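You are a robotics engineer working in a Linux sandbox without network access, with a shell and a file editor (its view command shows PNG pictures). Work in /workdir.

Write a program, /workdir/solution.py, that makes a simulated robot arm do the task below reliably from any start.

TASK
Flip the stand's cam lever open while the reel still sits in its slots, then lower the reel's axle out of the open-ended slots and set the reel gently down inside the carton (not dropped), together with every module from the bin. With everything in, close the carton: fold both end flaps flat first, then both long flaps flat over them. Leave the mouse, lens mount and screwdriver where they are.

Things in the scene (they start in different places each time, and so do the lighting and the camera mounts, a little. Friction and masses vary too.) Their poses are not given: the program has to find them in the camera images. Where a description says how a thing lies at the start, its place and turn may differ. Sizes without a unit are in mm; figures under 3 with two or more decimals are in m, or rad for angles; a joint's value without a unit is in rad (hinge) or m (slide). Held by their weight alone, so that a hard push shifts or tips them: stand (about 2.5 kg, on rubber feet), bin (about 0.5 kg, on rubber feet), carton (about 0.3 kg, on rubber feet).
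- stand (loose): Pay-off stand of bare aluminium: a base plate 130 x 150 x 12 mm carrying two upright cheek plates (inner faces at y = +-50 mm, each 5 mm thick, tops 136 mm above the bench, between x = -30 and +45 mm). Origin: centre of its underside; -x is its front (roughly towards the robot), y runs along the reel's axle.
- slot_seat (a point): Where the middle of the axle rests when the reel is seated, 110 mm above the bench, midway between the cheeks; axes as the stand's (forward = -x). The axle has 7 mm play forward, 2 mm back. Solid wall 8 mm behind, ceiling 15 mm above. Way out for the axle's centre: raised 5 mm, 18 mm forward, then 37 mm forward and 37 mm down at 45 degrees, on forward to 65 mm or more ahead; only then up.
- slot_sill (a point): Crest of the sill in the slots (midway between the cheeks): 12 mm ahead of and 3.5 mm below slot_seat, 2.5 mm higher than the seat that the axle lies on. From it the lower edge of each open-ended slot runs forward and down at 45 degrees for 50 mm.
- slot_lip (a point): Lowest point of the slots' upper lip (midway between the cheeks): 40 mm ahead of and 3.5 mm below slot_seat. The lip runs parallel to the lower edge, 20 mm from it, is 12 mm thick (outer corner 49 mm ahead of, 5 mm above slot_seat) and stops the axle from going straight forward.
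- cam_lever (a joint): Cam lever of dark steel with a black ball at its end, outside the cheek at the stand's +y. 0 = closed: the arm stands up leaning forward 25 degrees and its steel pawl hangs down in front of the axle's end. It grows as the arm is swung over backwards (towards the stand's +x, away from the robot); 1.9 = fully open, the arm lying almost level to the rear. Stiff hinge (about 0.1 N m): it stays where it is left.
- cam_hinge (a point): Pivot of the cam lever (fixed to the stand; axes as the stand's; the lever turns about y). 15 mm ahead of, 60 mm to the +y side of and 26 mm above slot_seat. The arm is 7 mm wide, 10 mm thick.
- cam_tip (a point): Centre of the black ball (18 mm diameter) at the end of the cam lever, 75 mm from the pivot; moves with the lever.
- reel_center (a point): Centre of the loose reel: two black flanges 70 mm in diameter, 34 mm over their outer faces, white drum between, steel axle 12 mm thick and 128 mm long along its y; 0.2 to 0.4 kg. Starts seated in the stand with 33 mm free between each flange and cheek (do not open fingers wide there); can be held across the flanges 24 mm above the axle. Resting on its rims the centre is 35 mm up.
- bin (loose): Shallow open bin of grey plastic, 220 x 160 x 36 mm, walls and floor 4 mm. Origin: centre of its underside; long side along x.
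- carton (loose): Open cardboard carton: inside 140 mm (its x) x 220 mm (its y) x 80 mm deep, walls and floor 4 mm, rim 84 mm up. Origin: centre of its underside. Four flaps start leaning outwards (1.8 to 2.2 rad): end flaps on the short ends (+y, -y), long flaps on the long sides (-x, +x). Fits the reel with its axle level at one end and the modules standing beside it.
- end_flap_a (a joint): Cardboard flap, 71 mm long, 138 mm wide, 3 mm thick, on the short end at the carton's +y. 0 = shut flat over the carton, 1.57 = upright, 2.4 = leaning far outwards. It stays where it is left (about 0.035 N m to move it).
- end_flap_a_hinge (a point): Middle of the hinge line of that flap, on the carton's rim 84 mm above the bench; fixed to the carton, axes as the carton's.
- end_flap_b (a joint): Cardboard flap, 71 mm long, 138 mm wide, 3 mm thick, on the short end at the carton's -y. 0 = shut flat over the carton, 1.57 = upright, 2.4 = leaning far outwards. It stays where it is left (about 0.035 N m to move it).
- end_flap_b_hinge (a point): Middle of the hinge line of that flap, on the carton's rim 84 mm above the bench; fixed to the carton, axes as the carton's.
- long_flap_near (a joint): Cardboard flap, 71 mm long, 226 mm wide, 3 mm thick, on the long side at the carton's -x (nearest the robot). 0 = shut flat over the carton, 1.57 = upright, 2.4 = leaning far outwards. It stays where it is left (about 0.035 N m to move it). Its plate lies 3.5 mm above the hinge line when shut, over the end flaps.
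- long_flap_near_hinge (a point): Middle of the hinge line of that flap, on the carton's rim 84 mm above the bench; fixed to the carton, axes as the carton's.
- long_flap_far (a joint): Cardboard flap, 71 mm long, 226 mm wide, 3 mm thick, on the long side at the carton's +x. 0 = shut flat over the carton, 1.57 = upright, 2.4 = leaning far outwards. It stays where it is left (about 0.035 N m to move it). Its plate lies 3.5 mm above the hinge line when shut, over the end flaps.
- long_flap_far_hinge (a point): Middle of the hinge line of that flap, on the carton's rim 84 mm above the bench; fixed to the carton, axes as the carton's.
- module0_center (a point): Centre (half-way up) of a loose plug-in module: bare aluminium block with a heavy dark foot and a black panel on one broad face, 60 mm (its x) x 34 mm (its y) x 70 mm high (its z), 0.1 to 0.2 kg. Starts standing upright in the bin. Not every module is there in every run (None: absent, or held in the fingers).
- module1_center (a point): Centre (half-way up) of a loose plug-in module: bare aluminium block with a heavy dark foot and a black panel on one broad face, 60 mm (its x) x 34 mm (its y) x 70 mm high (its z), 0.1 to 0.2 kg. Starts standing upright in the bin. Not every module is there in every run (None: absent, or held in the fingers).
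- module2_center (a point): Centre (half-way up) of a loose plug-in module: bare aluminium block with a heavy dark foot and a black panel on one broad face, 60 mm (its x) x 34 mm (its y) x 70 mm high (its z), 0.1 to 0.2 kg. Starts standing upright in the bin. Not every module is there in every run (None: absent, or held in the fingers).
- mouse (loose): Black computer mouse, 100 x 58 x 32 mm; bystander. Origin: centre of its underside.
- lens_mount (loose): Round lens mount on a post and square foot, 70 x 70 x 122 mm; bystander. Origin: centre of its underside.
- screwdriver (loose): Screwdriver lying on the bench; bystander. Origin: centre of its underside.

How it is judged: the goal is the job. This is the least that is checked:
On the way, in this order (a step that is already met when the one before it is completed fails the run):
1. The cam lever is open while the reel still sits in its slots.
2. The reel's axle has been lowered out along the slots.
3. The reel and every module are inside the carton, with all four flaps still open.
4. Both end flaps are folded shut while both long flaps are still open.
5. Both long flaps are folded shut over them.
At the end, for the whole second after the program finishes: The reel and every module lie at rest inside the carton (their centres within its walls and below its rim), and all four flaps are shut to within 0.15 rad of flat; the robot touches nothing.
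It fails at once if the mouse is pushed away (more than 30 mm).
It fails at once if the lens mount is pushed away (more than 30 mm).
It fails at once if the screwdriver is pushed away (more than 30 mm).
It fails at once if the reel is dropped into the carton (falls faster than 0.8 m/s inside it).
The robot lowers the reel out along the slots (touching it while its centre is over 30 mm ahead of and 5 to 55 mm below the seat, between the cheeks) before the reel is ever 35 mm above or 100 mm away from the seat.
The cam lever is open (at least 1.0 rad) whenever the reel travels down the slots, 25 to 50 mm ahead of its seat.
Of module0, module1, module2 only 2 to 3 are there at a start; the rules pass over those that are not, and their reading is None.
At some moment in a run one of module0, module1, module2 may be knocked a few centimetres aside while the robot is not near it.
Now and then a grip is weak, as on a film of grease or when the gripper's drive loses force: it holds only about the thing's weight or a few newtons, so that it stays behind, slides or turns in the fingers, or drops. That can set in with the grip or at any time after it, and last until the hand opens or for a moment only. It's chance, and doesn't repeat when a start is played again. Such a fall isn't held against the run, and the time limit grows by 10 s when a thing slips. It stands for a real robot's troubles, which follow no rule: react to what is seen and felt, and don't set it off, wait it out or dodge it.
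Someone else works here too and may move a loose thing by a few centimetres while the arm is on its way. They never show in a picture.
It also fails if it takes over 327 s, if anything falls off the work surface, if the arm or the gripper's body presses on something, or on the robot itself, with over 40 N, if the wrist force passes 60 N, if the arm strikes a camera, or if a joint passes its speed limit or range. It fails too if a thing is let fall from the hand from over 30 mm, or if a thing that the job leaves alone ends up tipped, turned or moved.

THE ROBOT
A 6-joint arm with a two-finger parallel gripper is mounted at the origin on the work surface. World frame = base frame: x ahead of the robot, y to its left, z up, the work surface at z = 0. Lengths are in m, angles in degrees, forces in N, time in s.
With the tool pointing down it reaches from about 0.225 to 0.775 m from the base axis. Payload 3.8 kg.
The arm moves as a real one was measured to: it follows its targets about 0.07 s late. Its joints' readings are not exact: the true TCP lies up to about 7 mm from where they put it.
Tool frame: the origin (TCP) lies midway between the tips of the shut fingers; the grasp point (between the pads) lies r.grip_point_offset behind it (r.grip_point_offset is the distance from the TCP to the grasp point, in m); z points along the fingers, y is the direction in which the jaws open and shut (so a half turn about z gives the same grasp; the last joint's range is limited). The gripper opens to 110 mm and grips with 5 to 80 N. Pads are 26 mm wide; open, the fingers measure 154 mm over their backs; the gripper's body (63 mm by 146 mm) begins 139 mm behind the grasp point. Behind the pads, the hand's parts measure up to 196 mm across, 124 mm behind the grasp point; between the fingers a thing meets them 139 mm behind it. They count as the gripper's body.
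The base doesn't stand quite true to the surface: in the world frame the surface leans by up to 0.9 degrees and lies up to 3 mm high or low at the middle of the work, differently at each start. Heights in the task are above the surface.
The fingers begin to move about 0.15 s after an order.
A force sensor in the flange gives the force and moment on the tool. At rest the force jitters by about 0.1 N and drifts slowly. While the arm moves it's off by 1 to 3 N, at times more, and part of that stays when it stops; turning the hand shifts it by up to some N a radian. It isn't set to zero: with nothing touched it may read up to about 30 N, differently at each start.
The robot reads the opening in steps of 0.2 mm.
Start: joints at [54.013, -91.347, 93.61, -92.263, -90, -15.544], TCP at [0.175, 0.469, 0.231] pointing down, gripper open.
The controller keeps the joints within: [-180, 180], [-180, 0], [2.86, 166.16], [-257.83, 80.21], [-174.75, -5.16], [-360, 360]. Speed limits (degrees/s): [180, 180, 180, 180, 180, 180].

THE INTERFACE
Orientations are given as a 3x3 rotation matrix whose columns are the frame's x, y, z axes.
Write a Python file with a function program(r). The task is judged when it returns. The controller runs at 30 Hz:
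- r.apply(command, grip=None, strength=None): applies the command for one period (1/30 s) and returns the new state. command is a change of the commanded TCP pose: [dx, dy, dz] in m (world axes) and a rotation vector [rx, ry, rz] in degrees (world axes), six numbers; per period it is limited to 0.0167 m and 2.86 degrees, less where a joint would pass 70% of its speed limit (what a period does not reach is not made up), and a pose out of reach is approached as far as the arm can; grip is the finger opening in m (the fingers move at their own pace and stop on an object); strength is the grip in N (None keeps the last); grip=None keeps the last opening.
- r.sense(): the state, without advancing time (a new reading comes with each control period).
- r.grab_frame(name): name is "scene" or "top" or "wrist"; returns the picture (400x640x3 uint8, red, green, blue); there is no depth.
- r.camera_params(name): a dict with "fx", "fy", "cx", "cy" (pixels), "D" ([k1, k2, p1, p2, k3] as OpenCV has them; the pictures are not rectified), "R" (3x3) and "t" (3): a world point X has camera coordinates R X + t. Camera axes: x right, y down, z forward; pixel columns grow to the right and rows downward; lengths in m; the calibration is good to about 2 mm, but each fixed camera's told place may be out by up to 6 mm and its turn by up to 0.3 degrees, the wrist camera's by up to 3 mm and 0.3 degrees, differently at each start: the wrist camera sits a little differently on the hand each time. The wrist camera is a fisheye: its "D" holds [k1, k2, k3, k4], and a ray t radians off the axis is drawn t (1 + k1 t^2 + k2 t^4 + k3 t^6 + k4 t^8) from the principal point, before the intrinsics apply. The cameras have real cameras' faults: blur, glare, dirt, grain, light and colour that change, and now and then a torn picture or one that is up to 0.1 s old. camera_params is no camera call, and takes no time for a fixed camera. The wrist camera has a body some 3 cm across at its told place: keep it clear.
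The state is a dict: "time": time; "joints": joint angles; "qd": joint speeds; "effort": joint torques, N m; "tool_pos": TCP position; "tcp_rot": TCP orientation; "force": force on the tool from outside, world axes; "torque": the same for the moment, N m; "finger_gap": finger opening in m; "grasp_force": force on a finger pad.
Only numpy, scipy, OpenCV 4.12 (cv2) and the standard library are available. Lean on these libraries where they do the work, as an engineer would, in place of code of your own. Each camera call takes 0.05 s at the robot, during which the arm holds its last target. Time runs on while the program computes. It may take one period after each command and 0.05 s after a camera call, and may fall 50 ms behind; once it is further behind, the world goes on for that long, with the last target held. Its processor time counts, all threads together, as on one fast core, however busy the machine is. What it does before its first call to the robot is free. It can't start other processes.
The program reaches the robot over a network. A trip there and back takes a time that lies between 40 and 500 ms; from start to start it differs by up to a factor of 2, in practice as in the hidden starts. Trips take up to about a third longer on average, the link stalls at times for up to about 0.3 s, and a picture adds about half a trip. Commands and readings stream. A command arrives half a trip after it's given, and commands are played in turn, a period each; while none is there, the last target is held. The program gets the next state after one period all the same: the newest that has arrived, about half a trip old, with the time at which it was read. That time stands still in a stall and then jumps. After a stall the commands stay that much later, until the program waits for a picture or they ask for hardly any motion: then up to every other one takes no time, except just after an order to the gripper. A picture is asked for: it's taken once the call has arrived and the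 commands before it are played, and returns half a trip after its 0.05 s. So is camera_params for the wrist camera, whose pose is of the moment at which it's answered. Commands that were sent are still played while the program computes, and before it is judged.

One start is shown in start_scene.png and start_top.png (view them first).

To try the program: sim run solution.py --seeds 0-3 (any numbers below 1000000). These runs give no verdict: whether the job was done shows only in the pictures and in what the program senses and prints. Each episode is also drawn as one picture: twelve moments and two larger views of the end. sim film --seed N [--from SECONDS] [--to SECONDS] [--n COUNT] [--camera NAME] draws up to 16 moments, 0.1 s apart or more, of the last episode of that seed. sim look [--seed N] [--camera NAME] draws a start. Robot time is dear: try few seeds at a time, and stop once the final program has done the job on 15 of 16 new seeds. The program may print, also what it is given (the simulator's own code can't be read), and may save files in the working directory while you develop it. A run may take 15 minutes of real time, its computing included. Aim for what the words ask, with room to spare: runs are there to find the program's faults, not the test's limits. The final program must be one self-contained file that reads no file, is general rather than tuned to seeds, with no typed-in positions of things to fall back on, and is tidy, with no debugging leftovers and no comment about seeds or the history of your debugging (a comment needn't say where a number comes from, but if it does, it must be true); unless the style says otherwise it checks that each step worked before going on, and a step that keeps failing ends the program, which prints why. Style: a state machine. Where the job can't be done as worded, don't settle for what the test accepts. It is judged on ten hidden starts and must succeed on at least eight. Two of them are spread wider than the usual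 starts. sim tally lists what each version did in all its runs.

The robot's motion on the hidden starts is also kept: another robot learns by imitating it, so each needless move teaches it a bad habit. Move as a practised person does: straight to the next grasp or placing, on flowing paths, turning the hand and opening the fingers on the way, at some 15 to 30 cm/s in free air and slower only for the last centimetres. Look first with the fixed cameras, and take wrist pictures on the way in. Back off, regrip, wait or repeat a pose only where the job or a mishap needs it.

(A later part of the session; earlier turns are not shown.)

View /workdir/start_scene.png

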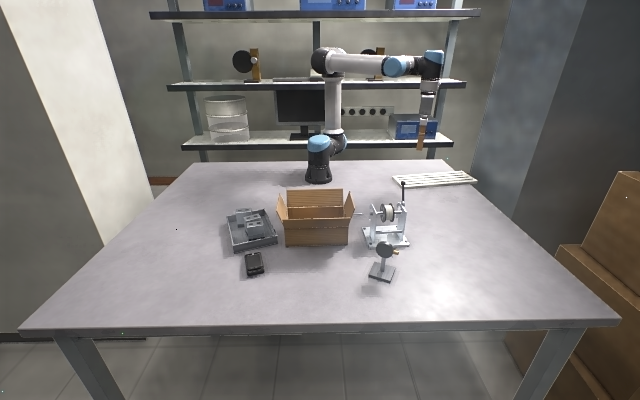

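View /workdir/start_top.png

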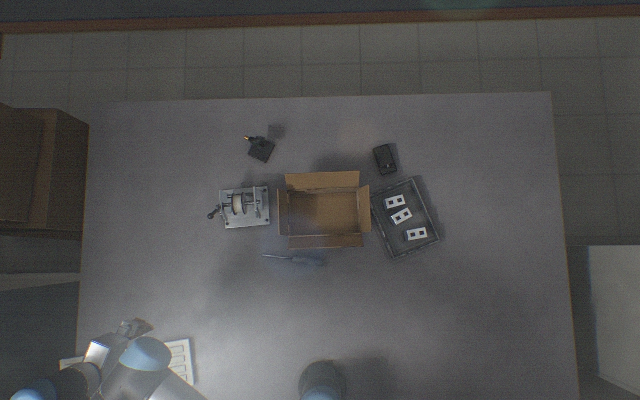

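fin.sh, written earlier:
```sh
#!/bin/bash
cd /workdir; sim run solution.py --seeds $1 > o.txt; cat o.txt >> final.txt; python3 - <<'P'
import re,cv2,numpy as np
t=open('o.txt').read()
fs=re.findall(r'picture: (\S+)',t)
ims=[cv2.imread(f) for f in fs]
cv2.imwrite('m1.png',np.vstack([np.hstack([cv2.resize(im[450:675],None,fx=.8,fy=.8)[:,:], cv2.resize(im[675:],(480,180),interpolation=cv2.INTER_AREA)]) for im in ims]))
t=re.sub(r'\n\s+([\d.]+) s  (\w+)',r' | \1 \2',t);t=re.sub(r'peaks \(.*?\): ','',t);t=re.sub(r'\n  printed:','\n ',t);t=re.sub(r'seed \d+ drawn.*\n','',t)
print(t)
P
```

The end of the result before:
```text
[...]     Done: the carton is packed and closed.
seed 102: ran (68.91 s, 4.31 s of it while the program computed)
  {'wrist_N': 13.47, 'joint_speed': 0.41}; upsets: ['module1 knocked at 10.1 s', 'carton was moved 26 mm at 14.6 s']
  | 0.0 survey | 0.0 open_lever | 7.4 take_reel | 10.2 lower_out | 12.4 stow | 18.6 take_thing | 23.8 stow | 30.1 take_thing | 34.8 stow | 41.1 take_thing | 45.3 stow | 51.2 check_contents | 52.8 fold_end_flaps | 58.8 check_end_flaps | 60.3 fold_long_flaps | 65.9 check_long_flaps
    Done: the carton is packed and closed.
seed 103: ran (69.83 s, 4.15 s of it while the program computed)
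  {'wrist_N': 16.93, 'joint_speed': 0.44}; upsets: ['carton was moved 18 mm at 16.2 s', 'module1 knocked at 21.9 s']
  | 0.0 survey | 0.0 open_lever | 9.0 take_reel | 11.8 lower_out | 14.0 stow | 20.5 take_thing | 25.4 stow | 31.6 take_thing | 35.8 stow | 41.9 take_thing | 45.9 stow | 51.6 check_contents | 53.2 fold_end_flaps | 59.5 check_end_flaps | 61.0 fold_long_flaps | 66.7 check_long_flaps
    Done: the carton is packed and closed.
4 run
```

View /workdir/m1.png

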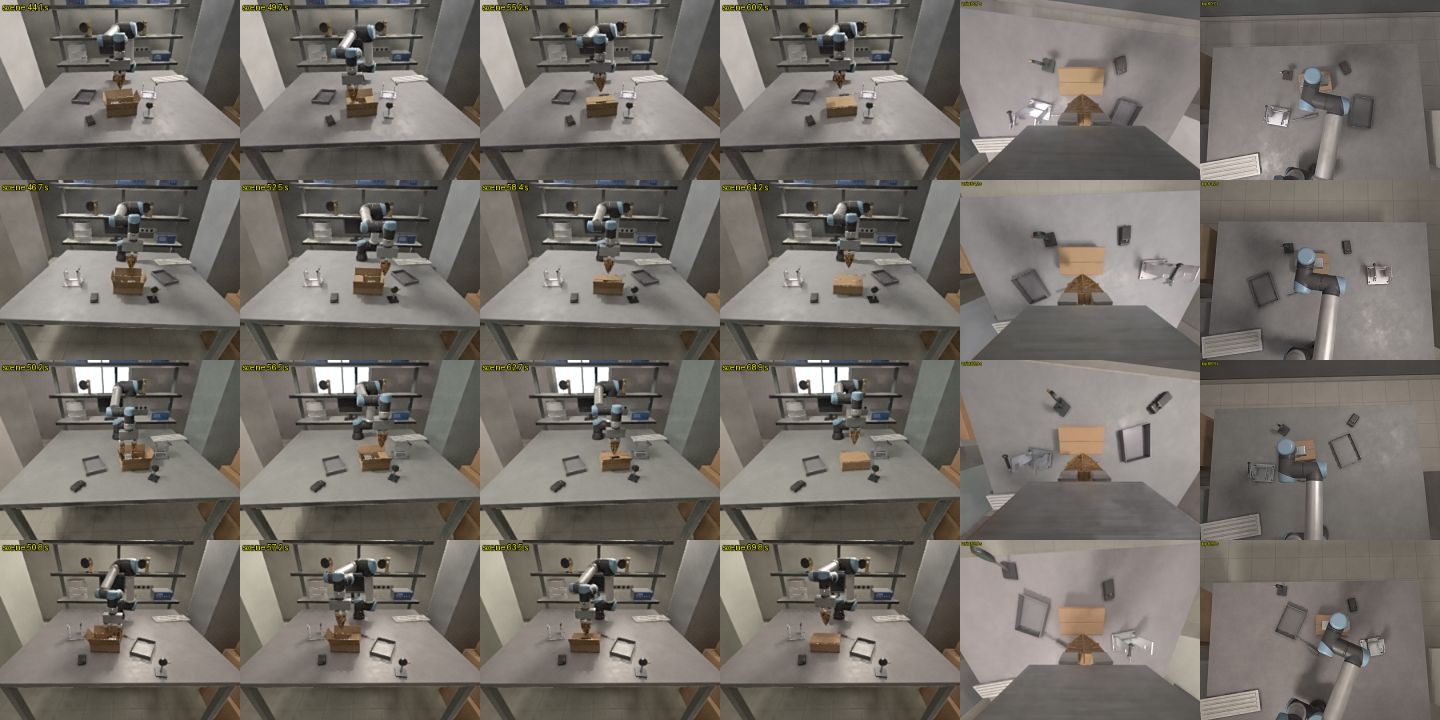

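```bash
cd /workdir && f=$(sim film --seed 103 --from 69.7 --to 69.8 --n 1 --camera scene | grep -o '/workdir.*png') && python3 -c "
import cv2;im=cv2.imread('$f');print(im.shape);h,w=im.shape[:2]
cv2.imwrite('m0.png',cv2.resize(im[int(h*.35):int(h*.8),int(w*.25):int(w*.75)],(1200,675),interpolation=cv2.INTER_CUBIC))"; ./fin.sh 104-107
```

View /workdir/m0.png

View /workdir/m1.png

```text
(450, 1200, 3)
seed 104: ran (68.74 s, 3.89 s of it while the program computed)
  {'wrist_N': 15.32, 'joint_speed': 0.35}; upsets: ['module0 knocked at 27.2 s']
  | 0.0 survey | 0.0 open_lever | 7.3 take_reel | 10.0 lower_out | 12.2 stow | 18.5 take_thing | 23.2 stow | 29.8 take_thing | 34.1 stow | 40.4 take_thing | 44.7 stow | 50.8 check_contents | 52.4 fold_end_flaps | 58.5 check_end_flaps | 60.0 fold_long_flaps | 65.7 check_long_flaps
    Done: the carton is packed and closed.
seed 105: ran (57.44 s, 3.12 s of it while the program computed)
  {'wrist_N': 18.23, 'joint_speed': 0.38}; upsets: ['carton was moved 29 mm at 15.0 s', 'module1 knocked at 27.3 s']
  | 0.0 survey | 0.0 open_lever | 7.4 take_reel | 10.1 lower_out | 12.3 stow | 18.4 take_thing | 23.0 stow | 29.2 take_thing | 33.5 stow | 39.5 check_contents | 41.0 fold_end_flaps | 47.7 check_end_flaps | 49.1 fold_long_flaps | 54.5 check_long_flaps
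    Done: the carton is packed and closed.
seed 106: ran (62.85 s, 3.18 s of it while the program computed)
  {'wrist_N': 14.7, 'joint_speed': 0.42}; upsets: ['module1 knocked at 44.9 s']
  | 0.0 survey | 0.0 open_lever | 9.6 take_reel | 12.5 lower_out | 14.6 stow | 20.6 take_thing | 25.7 stow | 32.6 take_thing | 37.2 stow | 43.7 check_contents | 45.4 fold_end_flaps | 52.2 check_end_flaps | 53.8 fold_long_flaps | 59.8 check_long_flaps
    Done: the carton is packed and closed.
seed 107: ran (70.73 s, 3.93 s of it while the program computed)
  {'wrist_N': 19.86, 'joint_speed': 0.42}; upsets: ['module1 knocked at 48.0 s']
  | 0.0 survey | 0.0 open_lever | 7.4 take_reel | 10.3 lower_out | 12.4 stow | 18.3 take_thing | 23.4 stow | 30.2 take_thing | 34.9 stow | 41.5 take_thing | 46.2 stow | 52.8 check_contents | 54.5 fold_end_flaps | 60.5 check_end_flaps | 62.1 fold_long_flaps | 67.5 check_long_flaps
    Done: the carton is packed and closed.
4 run
```

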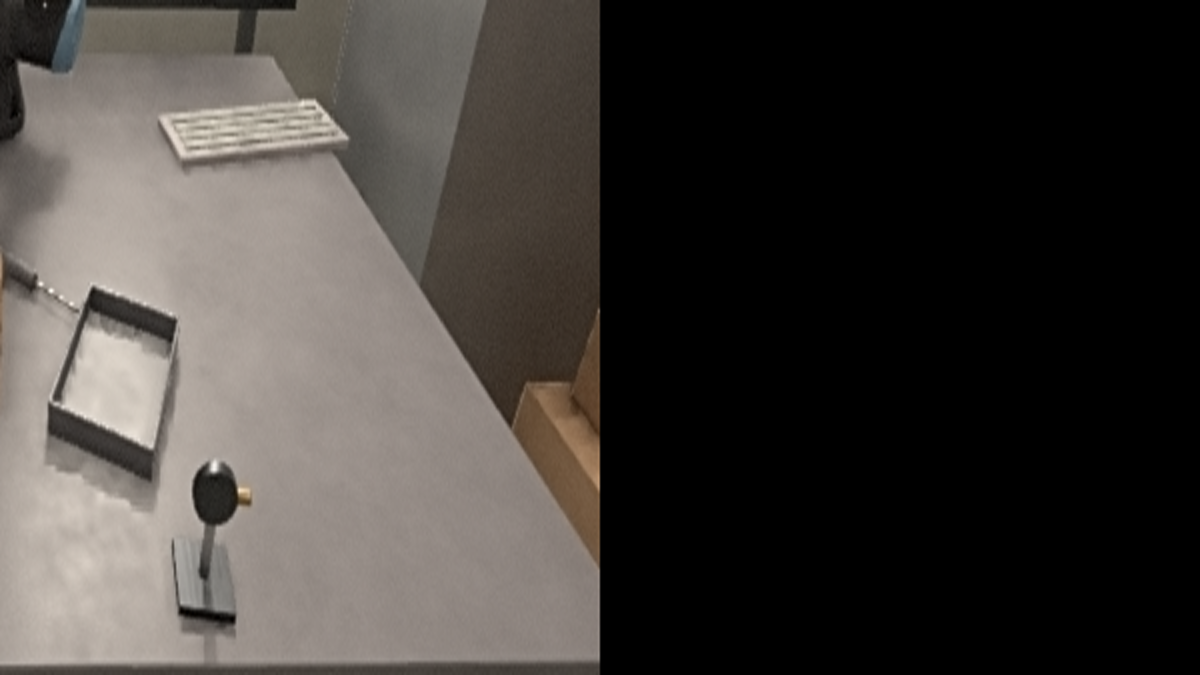

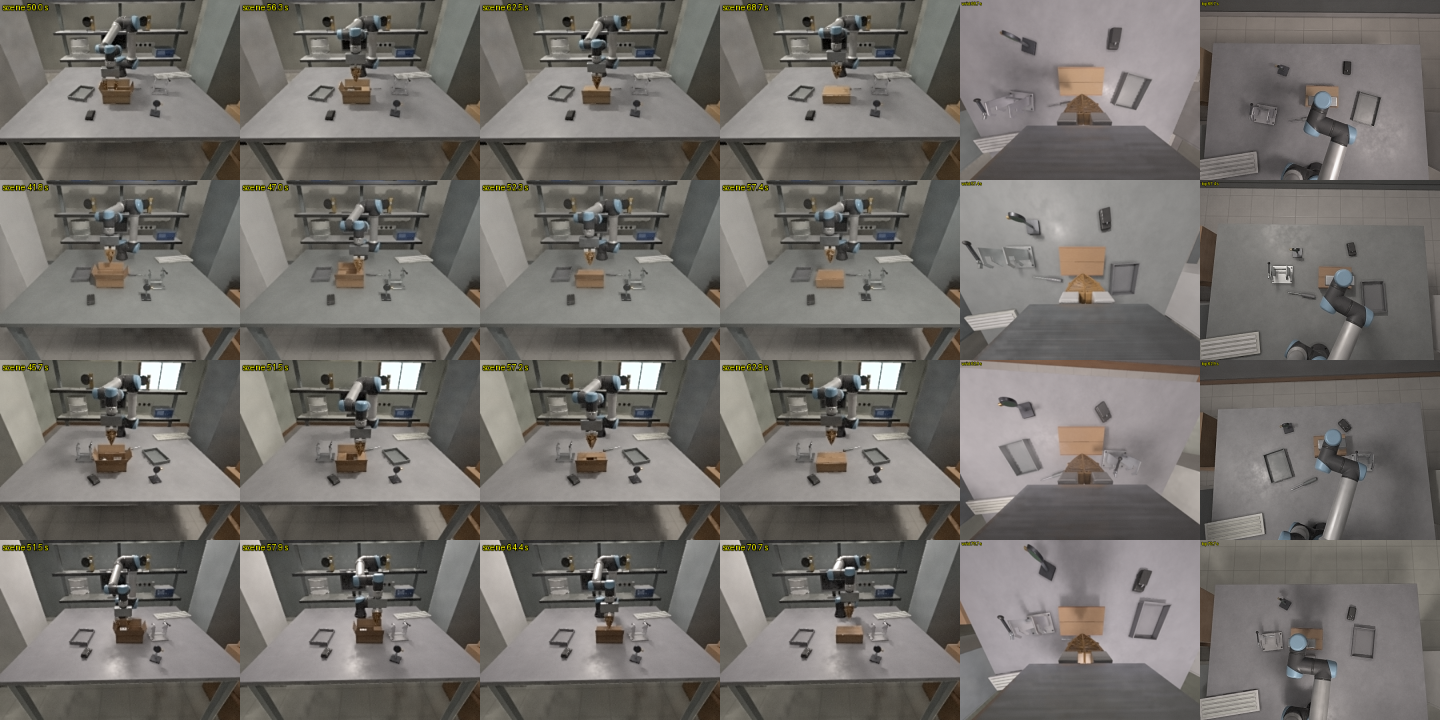

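```bash
cd /workdir && f=$(ls -t pics/part_*_103.png | head -1) && python3 -c "
import cv2;im=cv2.imread('$f')
cv2.imwrite('m0.png',cv2.resize(im[220:340,160:340],(1080,720),interpolation=cv2.INTER_CUBIC))"; ./fin.sh 108-111
```

View /workdir/m0.png

View /workdir/m1.png

```text
seed 108: ran (68.97 s, 3.73 s of it while the program computed)
  {'wrist_N': 12.8, 'joint_speed': 0.33}; upsets: ['carton was moved 27 mm at 14.0 s', 'module1 knocked at 53.9 s']
  | 0.0 survey | 0.0 open_lever | 7.0 take_reel | 9.7 lower_out | 11.9 stow | 17.7 take_thing | 22.9 stow | 29.5 take_thing | 34.2 stow | 40.6 take_thing | 45.2 stow | 51.7 check_contents | 53.2 fold_end_flaps | 59.1 check_end_flaps | 60.5 fold_long_flaps | 66.0 check_long_flaps
    Done: the carton is packed and closed.
seed 109: ran (60.11 s, 2.95 s of it while the program computed)
  {'wrist_N': 13.14, 'joint_speed': 0.38}
  | 0.0 survey | 0.0 open_lever | 8.9 take_reel | 11.7 lower_out | 13.8 stow | 19.7 take_thing | 24.1 stow | 30.2 take_thing | 34.1 stow
              trouble feeling the floor | 41.6 check_contents | 43.3 fold_end_flaps | 50.0 check_end_flaps | 51.4 fold_long_flaps | 57.2 check_long_flaps
    Done: the carton is packed and closed.
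seed 110: ran (59.84 s, 3.16 s of it while the program computed)
  {'wrist_N': 14.79, 'joint_speed': 0.49}; upsets: ['module2 knocked at 46.8 s']
  | 0.0 survey | 0.0 open_lever | 8.5 take_reel | 11.3 lower_out | 13.5 stow | 19.1 take_thing | 23.9 stow | 30.1 take_thing | 34.4 stow | 40.7 check_contents | 42.2 fold_end_flaps | 49.0 check_end_flaps | 50.5 fold_long_flaps | 56.8 check_long_flaps
    Done: the carton is packed and closed.
seed 111: ran (75.25 s, 4.04 s of it while the program computed)
  {'wrist_N': 13.0, 'joint_speed': 0.36}; upsets: ['module0 knocked at 12.0 s']
  | 0.0 survey | 0.0 open_lever | 7.0 take_reel | 9.8 lower_out | 11.9 stow | 17.8 take_thing | 22.9 stow
              trouble keeping hold of a thing | 23.8 find_lost | 25.1 take_thing | 28.2 stow | 35.0 take_thing | 39.9 stow | 46.4 take_thing | 51.1 stow | 57.7 check_contents | 59.2 fold_end_flaps | 65.2 check_end_flaps | 66.7 fold_long_flaps | 72.3 check_long_flaps
    Done: the carton is packed and closed.
4 run
```

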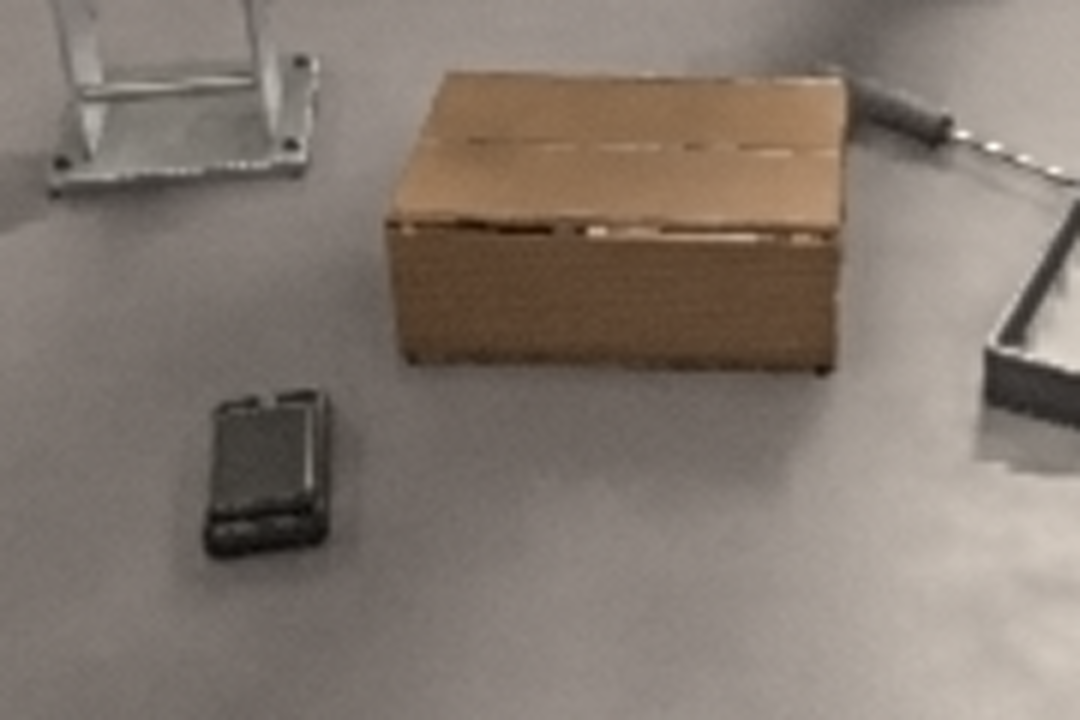

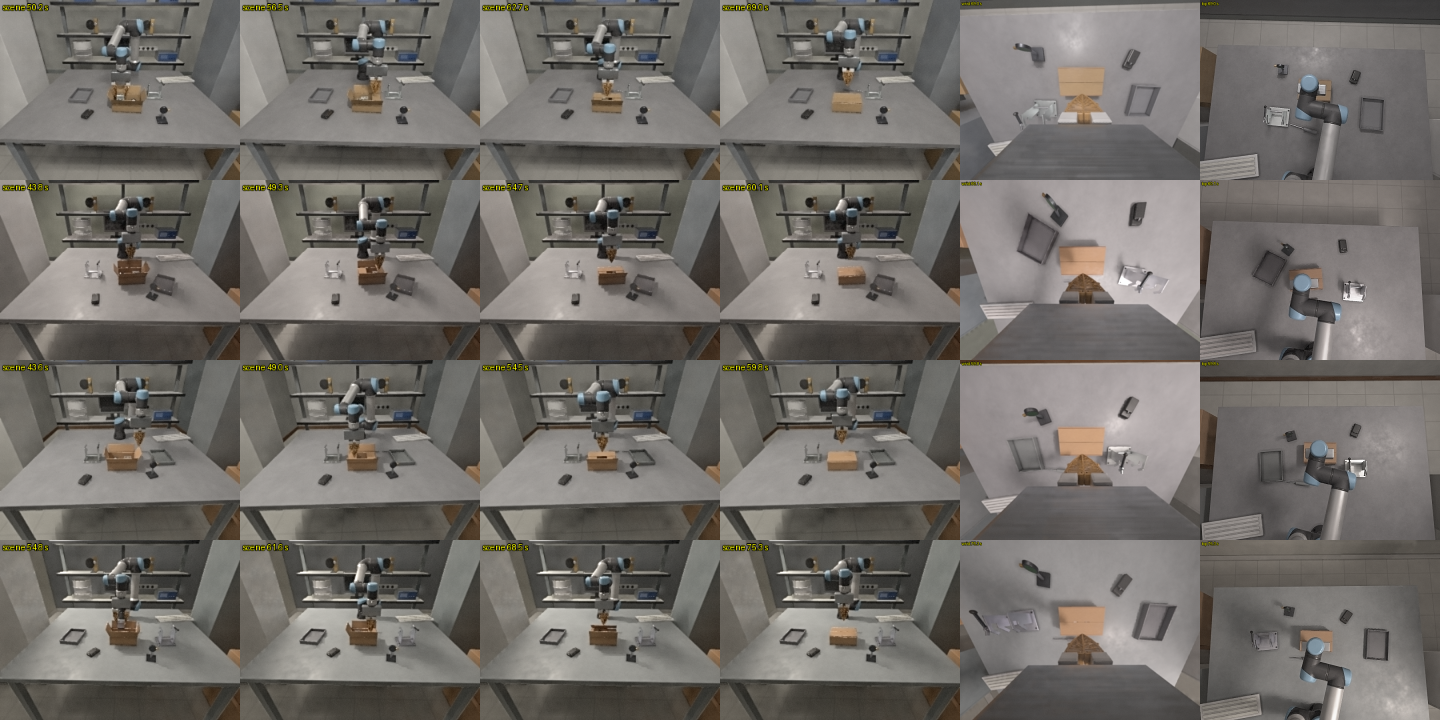

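```bash
cd /workdir && f=$(sim film --seed 109 --from 38.2 --to 43 --n 8 --camera wrist | grep -o '/workdir.*png') && cp $f m0.png; ./fin.sh 112-115; sim tally | tail -2; md5sum solution.py
```

View /workdir/m0.png

View /workdir/m1.png

```text
seed 112: ran (72.4 s, 3.62 s of it while the program computed)
  {'wrist_N': 17.72, 'joint_speed': 0.3}; upsets: ['module0 knocked at 56.4 s']
  | 0.0 survey | 0.0 open_lever | 7.4 take_reel | 10.3 lower_out | 12.4 stow | 18.3 take_thing | 23.6 stow | 30.4 take_thing | 35.4 stow | 42.3 take_thing | 47.2 stow | 54.0 check_contents | 55.6 fold_end_flaps | 61.8 check_end_flaps | 63.3 fold_long_flaps | 69.1 check_long_flaps
    Done: the carton is packed and closed.
seed 113: ran (73.23 s, 4.19 s of it while the program computed)
  {'wrist_N': 12.92, 'joint_speed': 0.33}
  | 0.0 survey | 0.0 open_lever | 7.4 take_reel | 10.3 lower_out | 12.5 stow | 18.5 take_thing | 23.7 stow | 31.2 take_thing | 36.0 stow | 42.8 take_thing | 47.6 stow | 54.5 check_contents | 56.1 fold_end_flaps | 62.7 check_end_flaps | 64.2 fold_long_flaps | 70.0 check_long_flaps
    Done: the carton is packed and closed.
seed 114: ran (67.58 s, 3.8 s of it while the program computed)
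  {'wrist_N': 11.29, 'joint_speed': 0.49}; upsets: ['module0 knocked at 8.4 s']
  | 0.0 survey | 0.0 open_lever | 9.2 take_reel | 11.9 lower_out | 14.1 stow | 19.8 take_thing | 24.8 stow | 31.3 take_thing | 36.0 stow
              trouble keeping hold of a thing | 36.9 find_lost | 39.3 take_thing | 43.4 stow | 50.0 check_contents | 51.5 fold_end_flaps | 57.8 check_end_flaps | 59.3 fold_long_flaps | 64.7 check_long_flaps
    Done: the carton is packed and closed.
seed 115: ran (65.37 s, 3.93 s of it while the program computed)
  {'wrist_N': 18.74, 'joint_speed': 0.34}; upsets: ['module0 knocked at 38.6 s']
  | 0.0 survey | 0.0 open_lever | 9.8 take_reel | 12.7 lower_out | 14.9 stow | 20.5 take_thing | 25.2 stow
              trouble keeping hold of a thing | 26.0 find_lost | 27.4 take_thing | 30.7 stow | 37.2 take_thing | 41.6 stow | 47.6 check_contents | 49.3 fold_end_flaps | 55.6 check_end_flaps | 57.1 fold_long_flaps | 62.3 check_long_flaps
    Done: the carton is packed and closed.
4 run

version 13, dev.py: 4 runs, on seeds 33-35,39; peak wrist force 20 N, highest fall 0 mm, largest shift of a thing to be left alone 0 mm
version 14, solution.py as it stands: 16 runs, on seeds 100-115; peak wrist force 21 N, highest fall 0 mm, largest shift of a thing to be left alone 0 mm
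83ce91cbbc50783bdc928f66ce4831a8  solution.py
```

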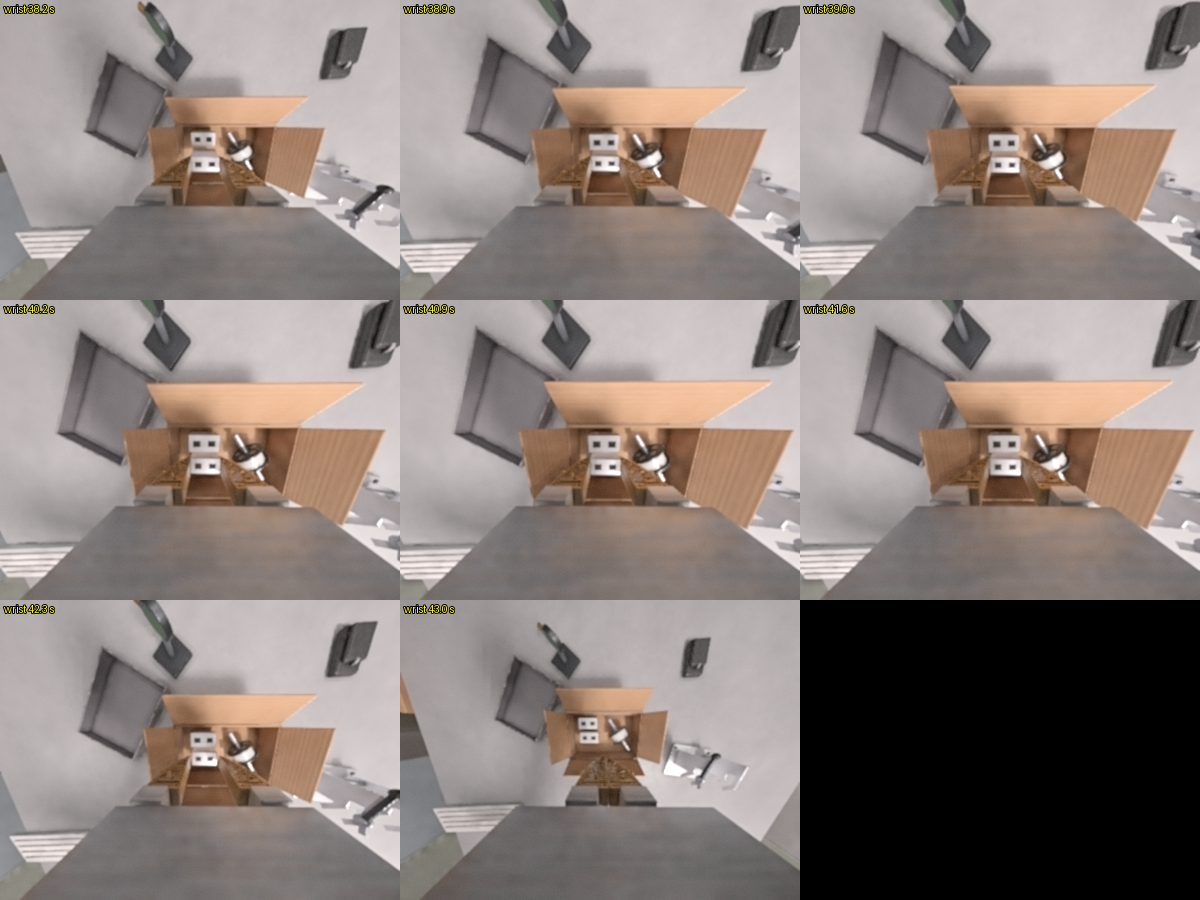

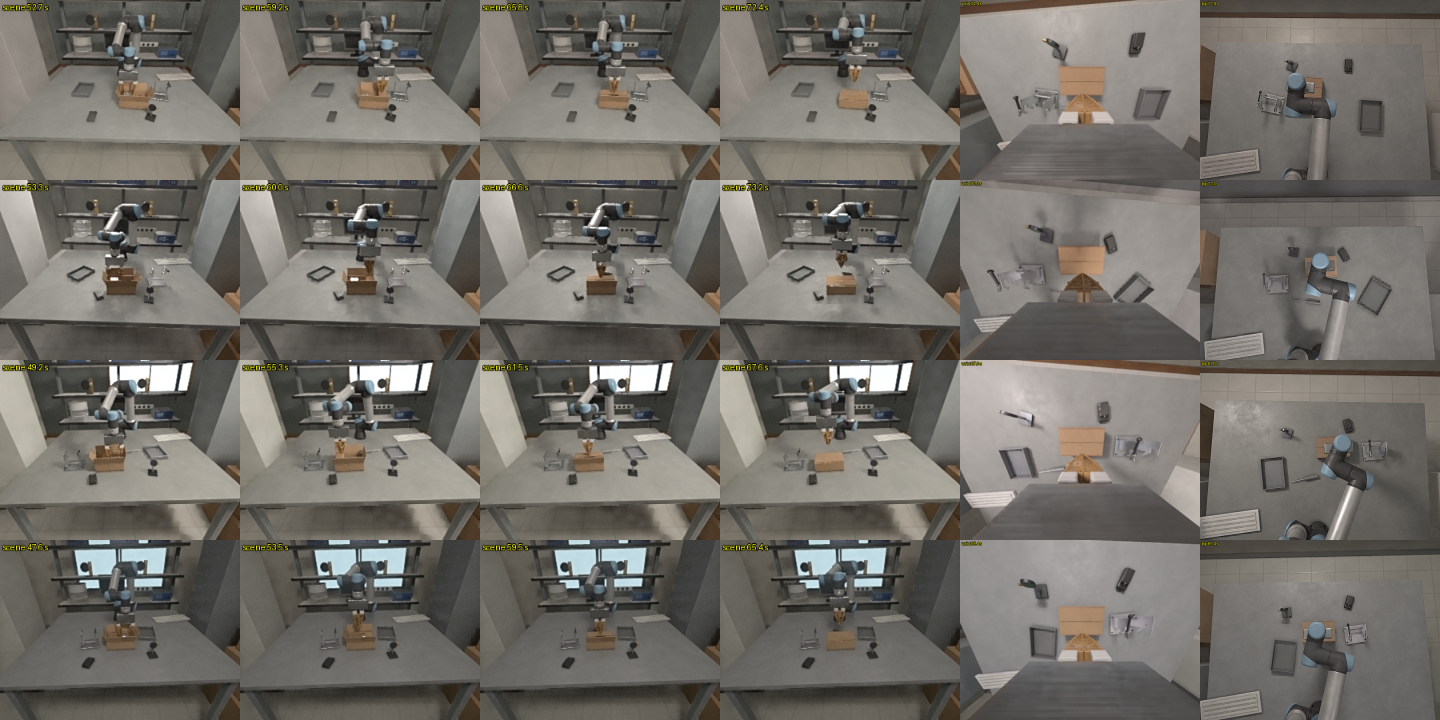

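```bash
cd /workdir && grep -nE "seed|open\(|pickle|debug|TODO|print\(" solution.py; grep -nE "^(import|from)" solution.py; python3 - <<'P'
import ast,re
t=open('solution.py').read()
names=[n.name for n in ast.walk(ast.parse(t)) if isinstance(n,(ast.FunctionDef,ast.ClassDef))]+re.findall(r'\b[A-Z][A-Z_]{2,}\b',t)
print('used once:',sorted({n for n in names if len(re.findall(r'\b'+n+r'\b',t))==1}))
P
grep -c "Done:" final.txt; grep -c "knocked" final.txt; grep -c "was moved" final.txt; sed -n 1,14p solution.py
```

```text
822:            print(f"{self.arm.state['time']:6.1f} s  {state.__name__}")
831:                print(f"          bumped: {bump}")
845:        print(f"          trouble {what}")
1511:        print("Done: the carton is packed and closed.")
1513:        print(f"Stopped: {reason}.")
12:import copy
13:import itertools
14:from collections import Counter, deque
16:import cv2
17:import numpy as np
18:from scipy.interpolate import interp1d
19:from scipy.ndimage import convolve1d
20:from scipy.optimize import linear_sum_assignment
21:from scipy.spatial import ConvexHull
22:from scipy.spatial.distance import cdist
23:from scipy.spatial.transform import Rotation
used once: ['BORDER_REPLICATE', 'INTER_AREA', 'TCP', 'ZYX', '__len__', 'program']
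16
14
4
"""Unload the reel from its stand, pack it with the modules in the carton and close the carton.

Things are found by fitting solid models to the edges in the pictures: first in the fixed
cameras, then in a wrist picture on the way in. The job itself is the state machine in Job:

    survey -> open_lever -> take_reel -> lower_out -> stow -> (take_thing -> stow, for each module)
    -> check_contents -> fold_end_flaps -> check_end_flaps -> fold_long_flaps -> check_long_flaps

Mishaps lead through check_slots, rest_reel, leave_reel_seated, raise_flap, make_room or find_lost.
Lengths are in m and angles in rad, except that model geometry is written in mm.
"""
import copy
import itertools
from collections import Counter, deque
```

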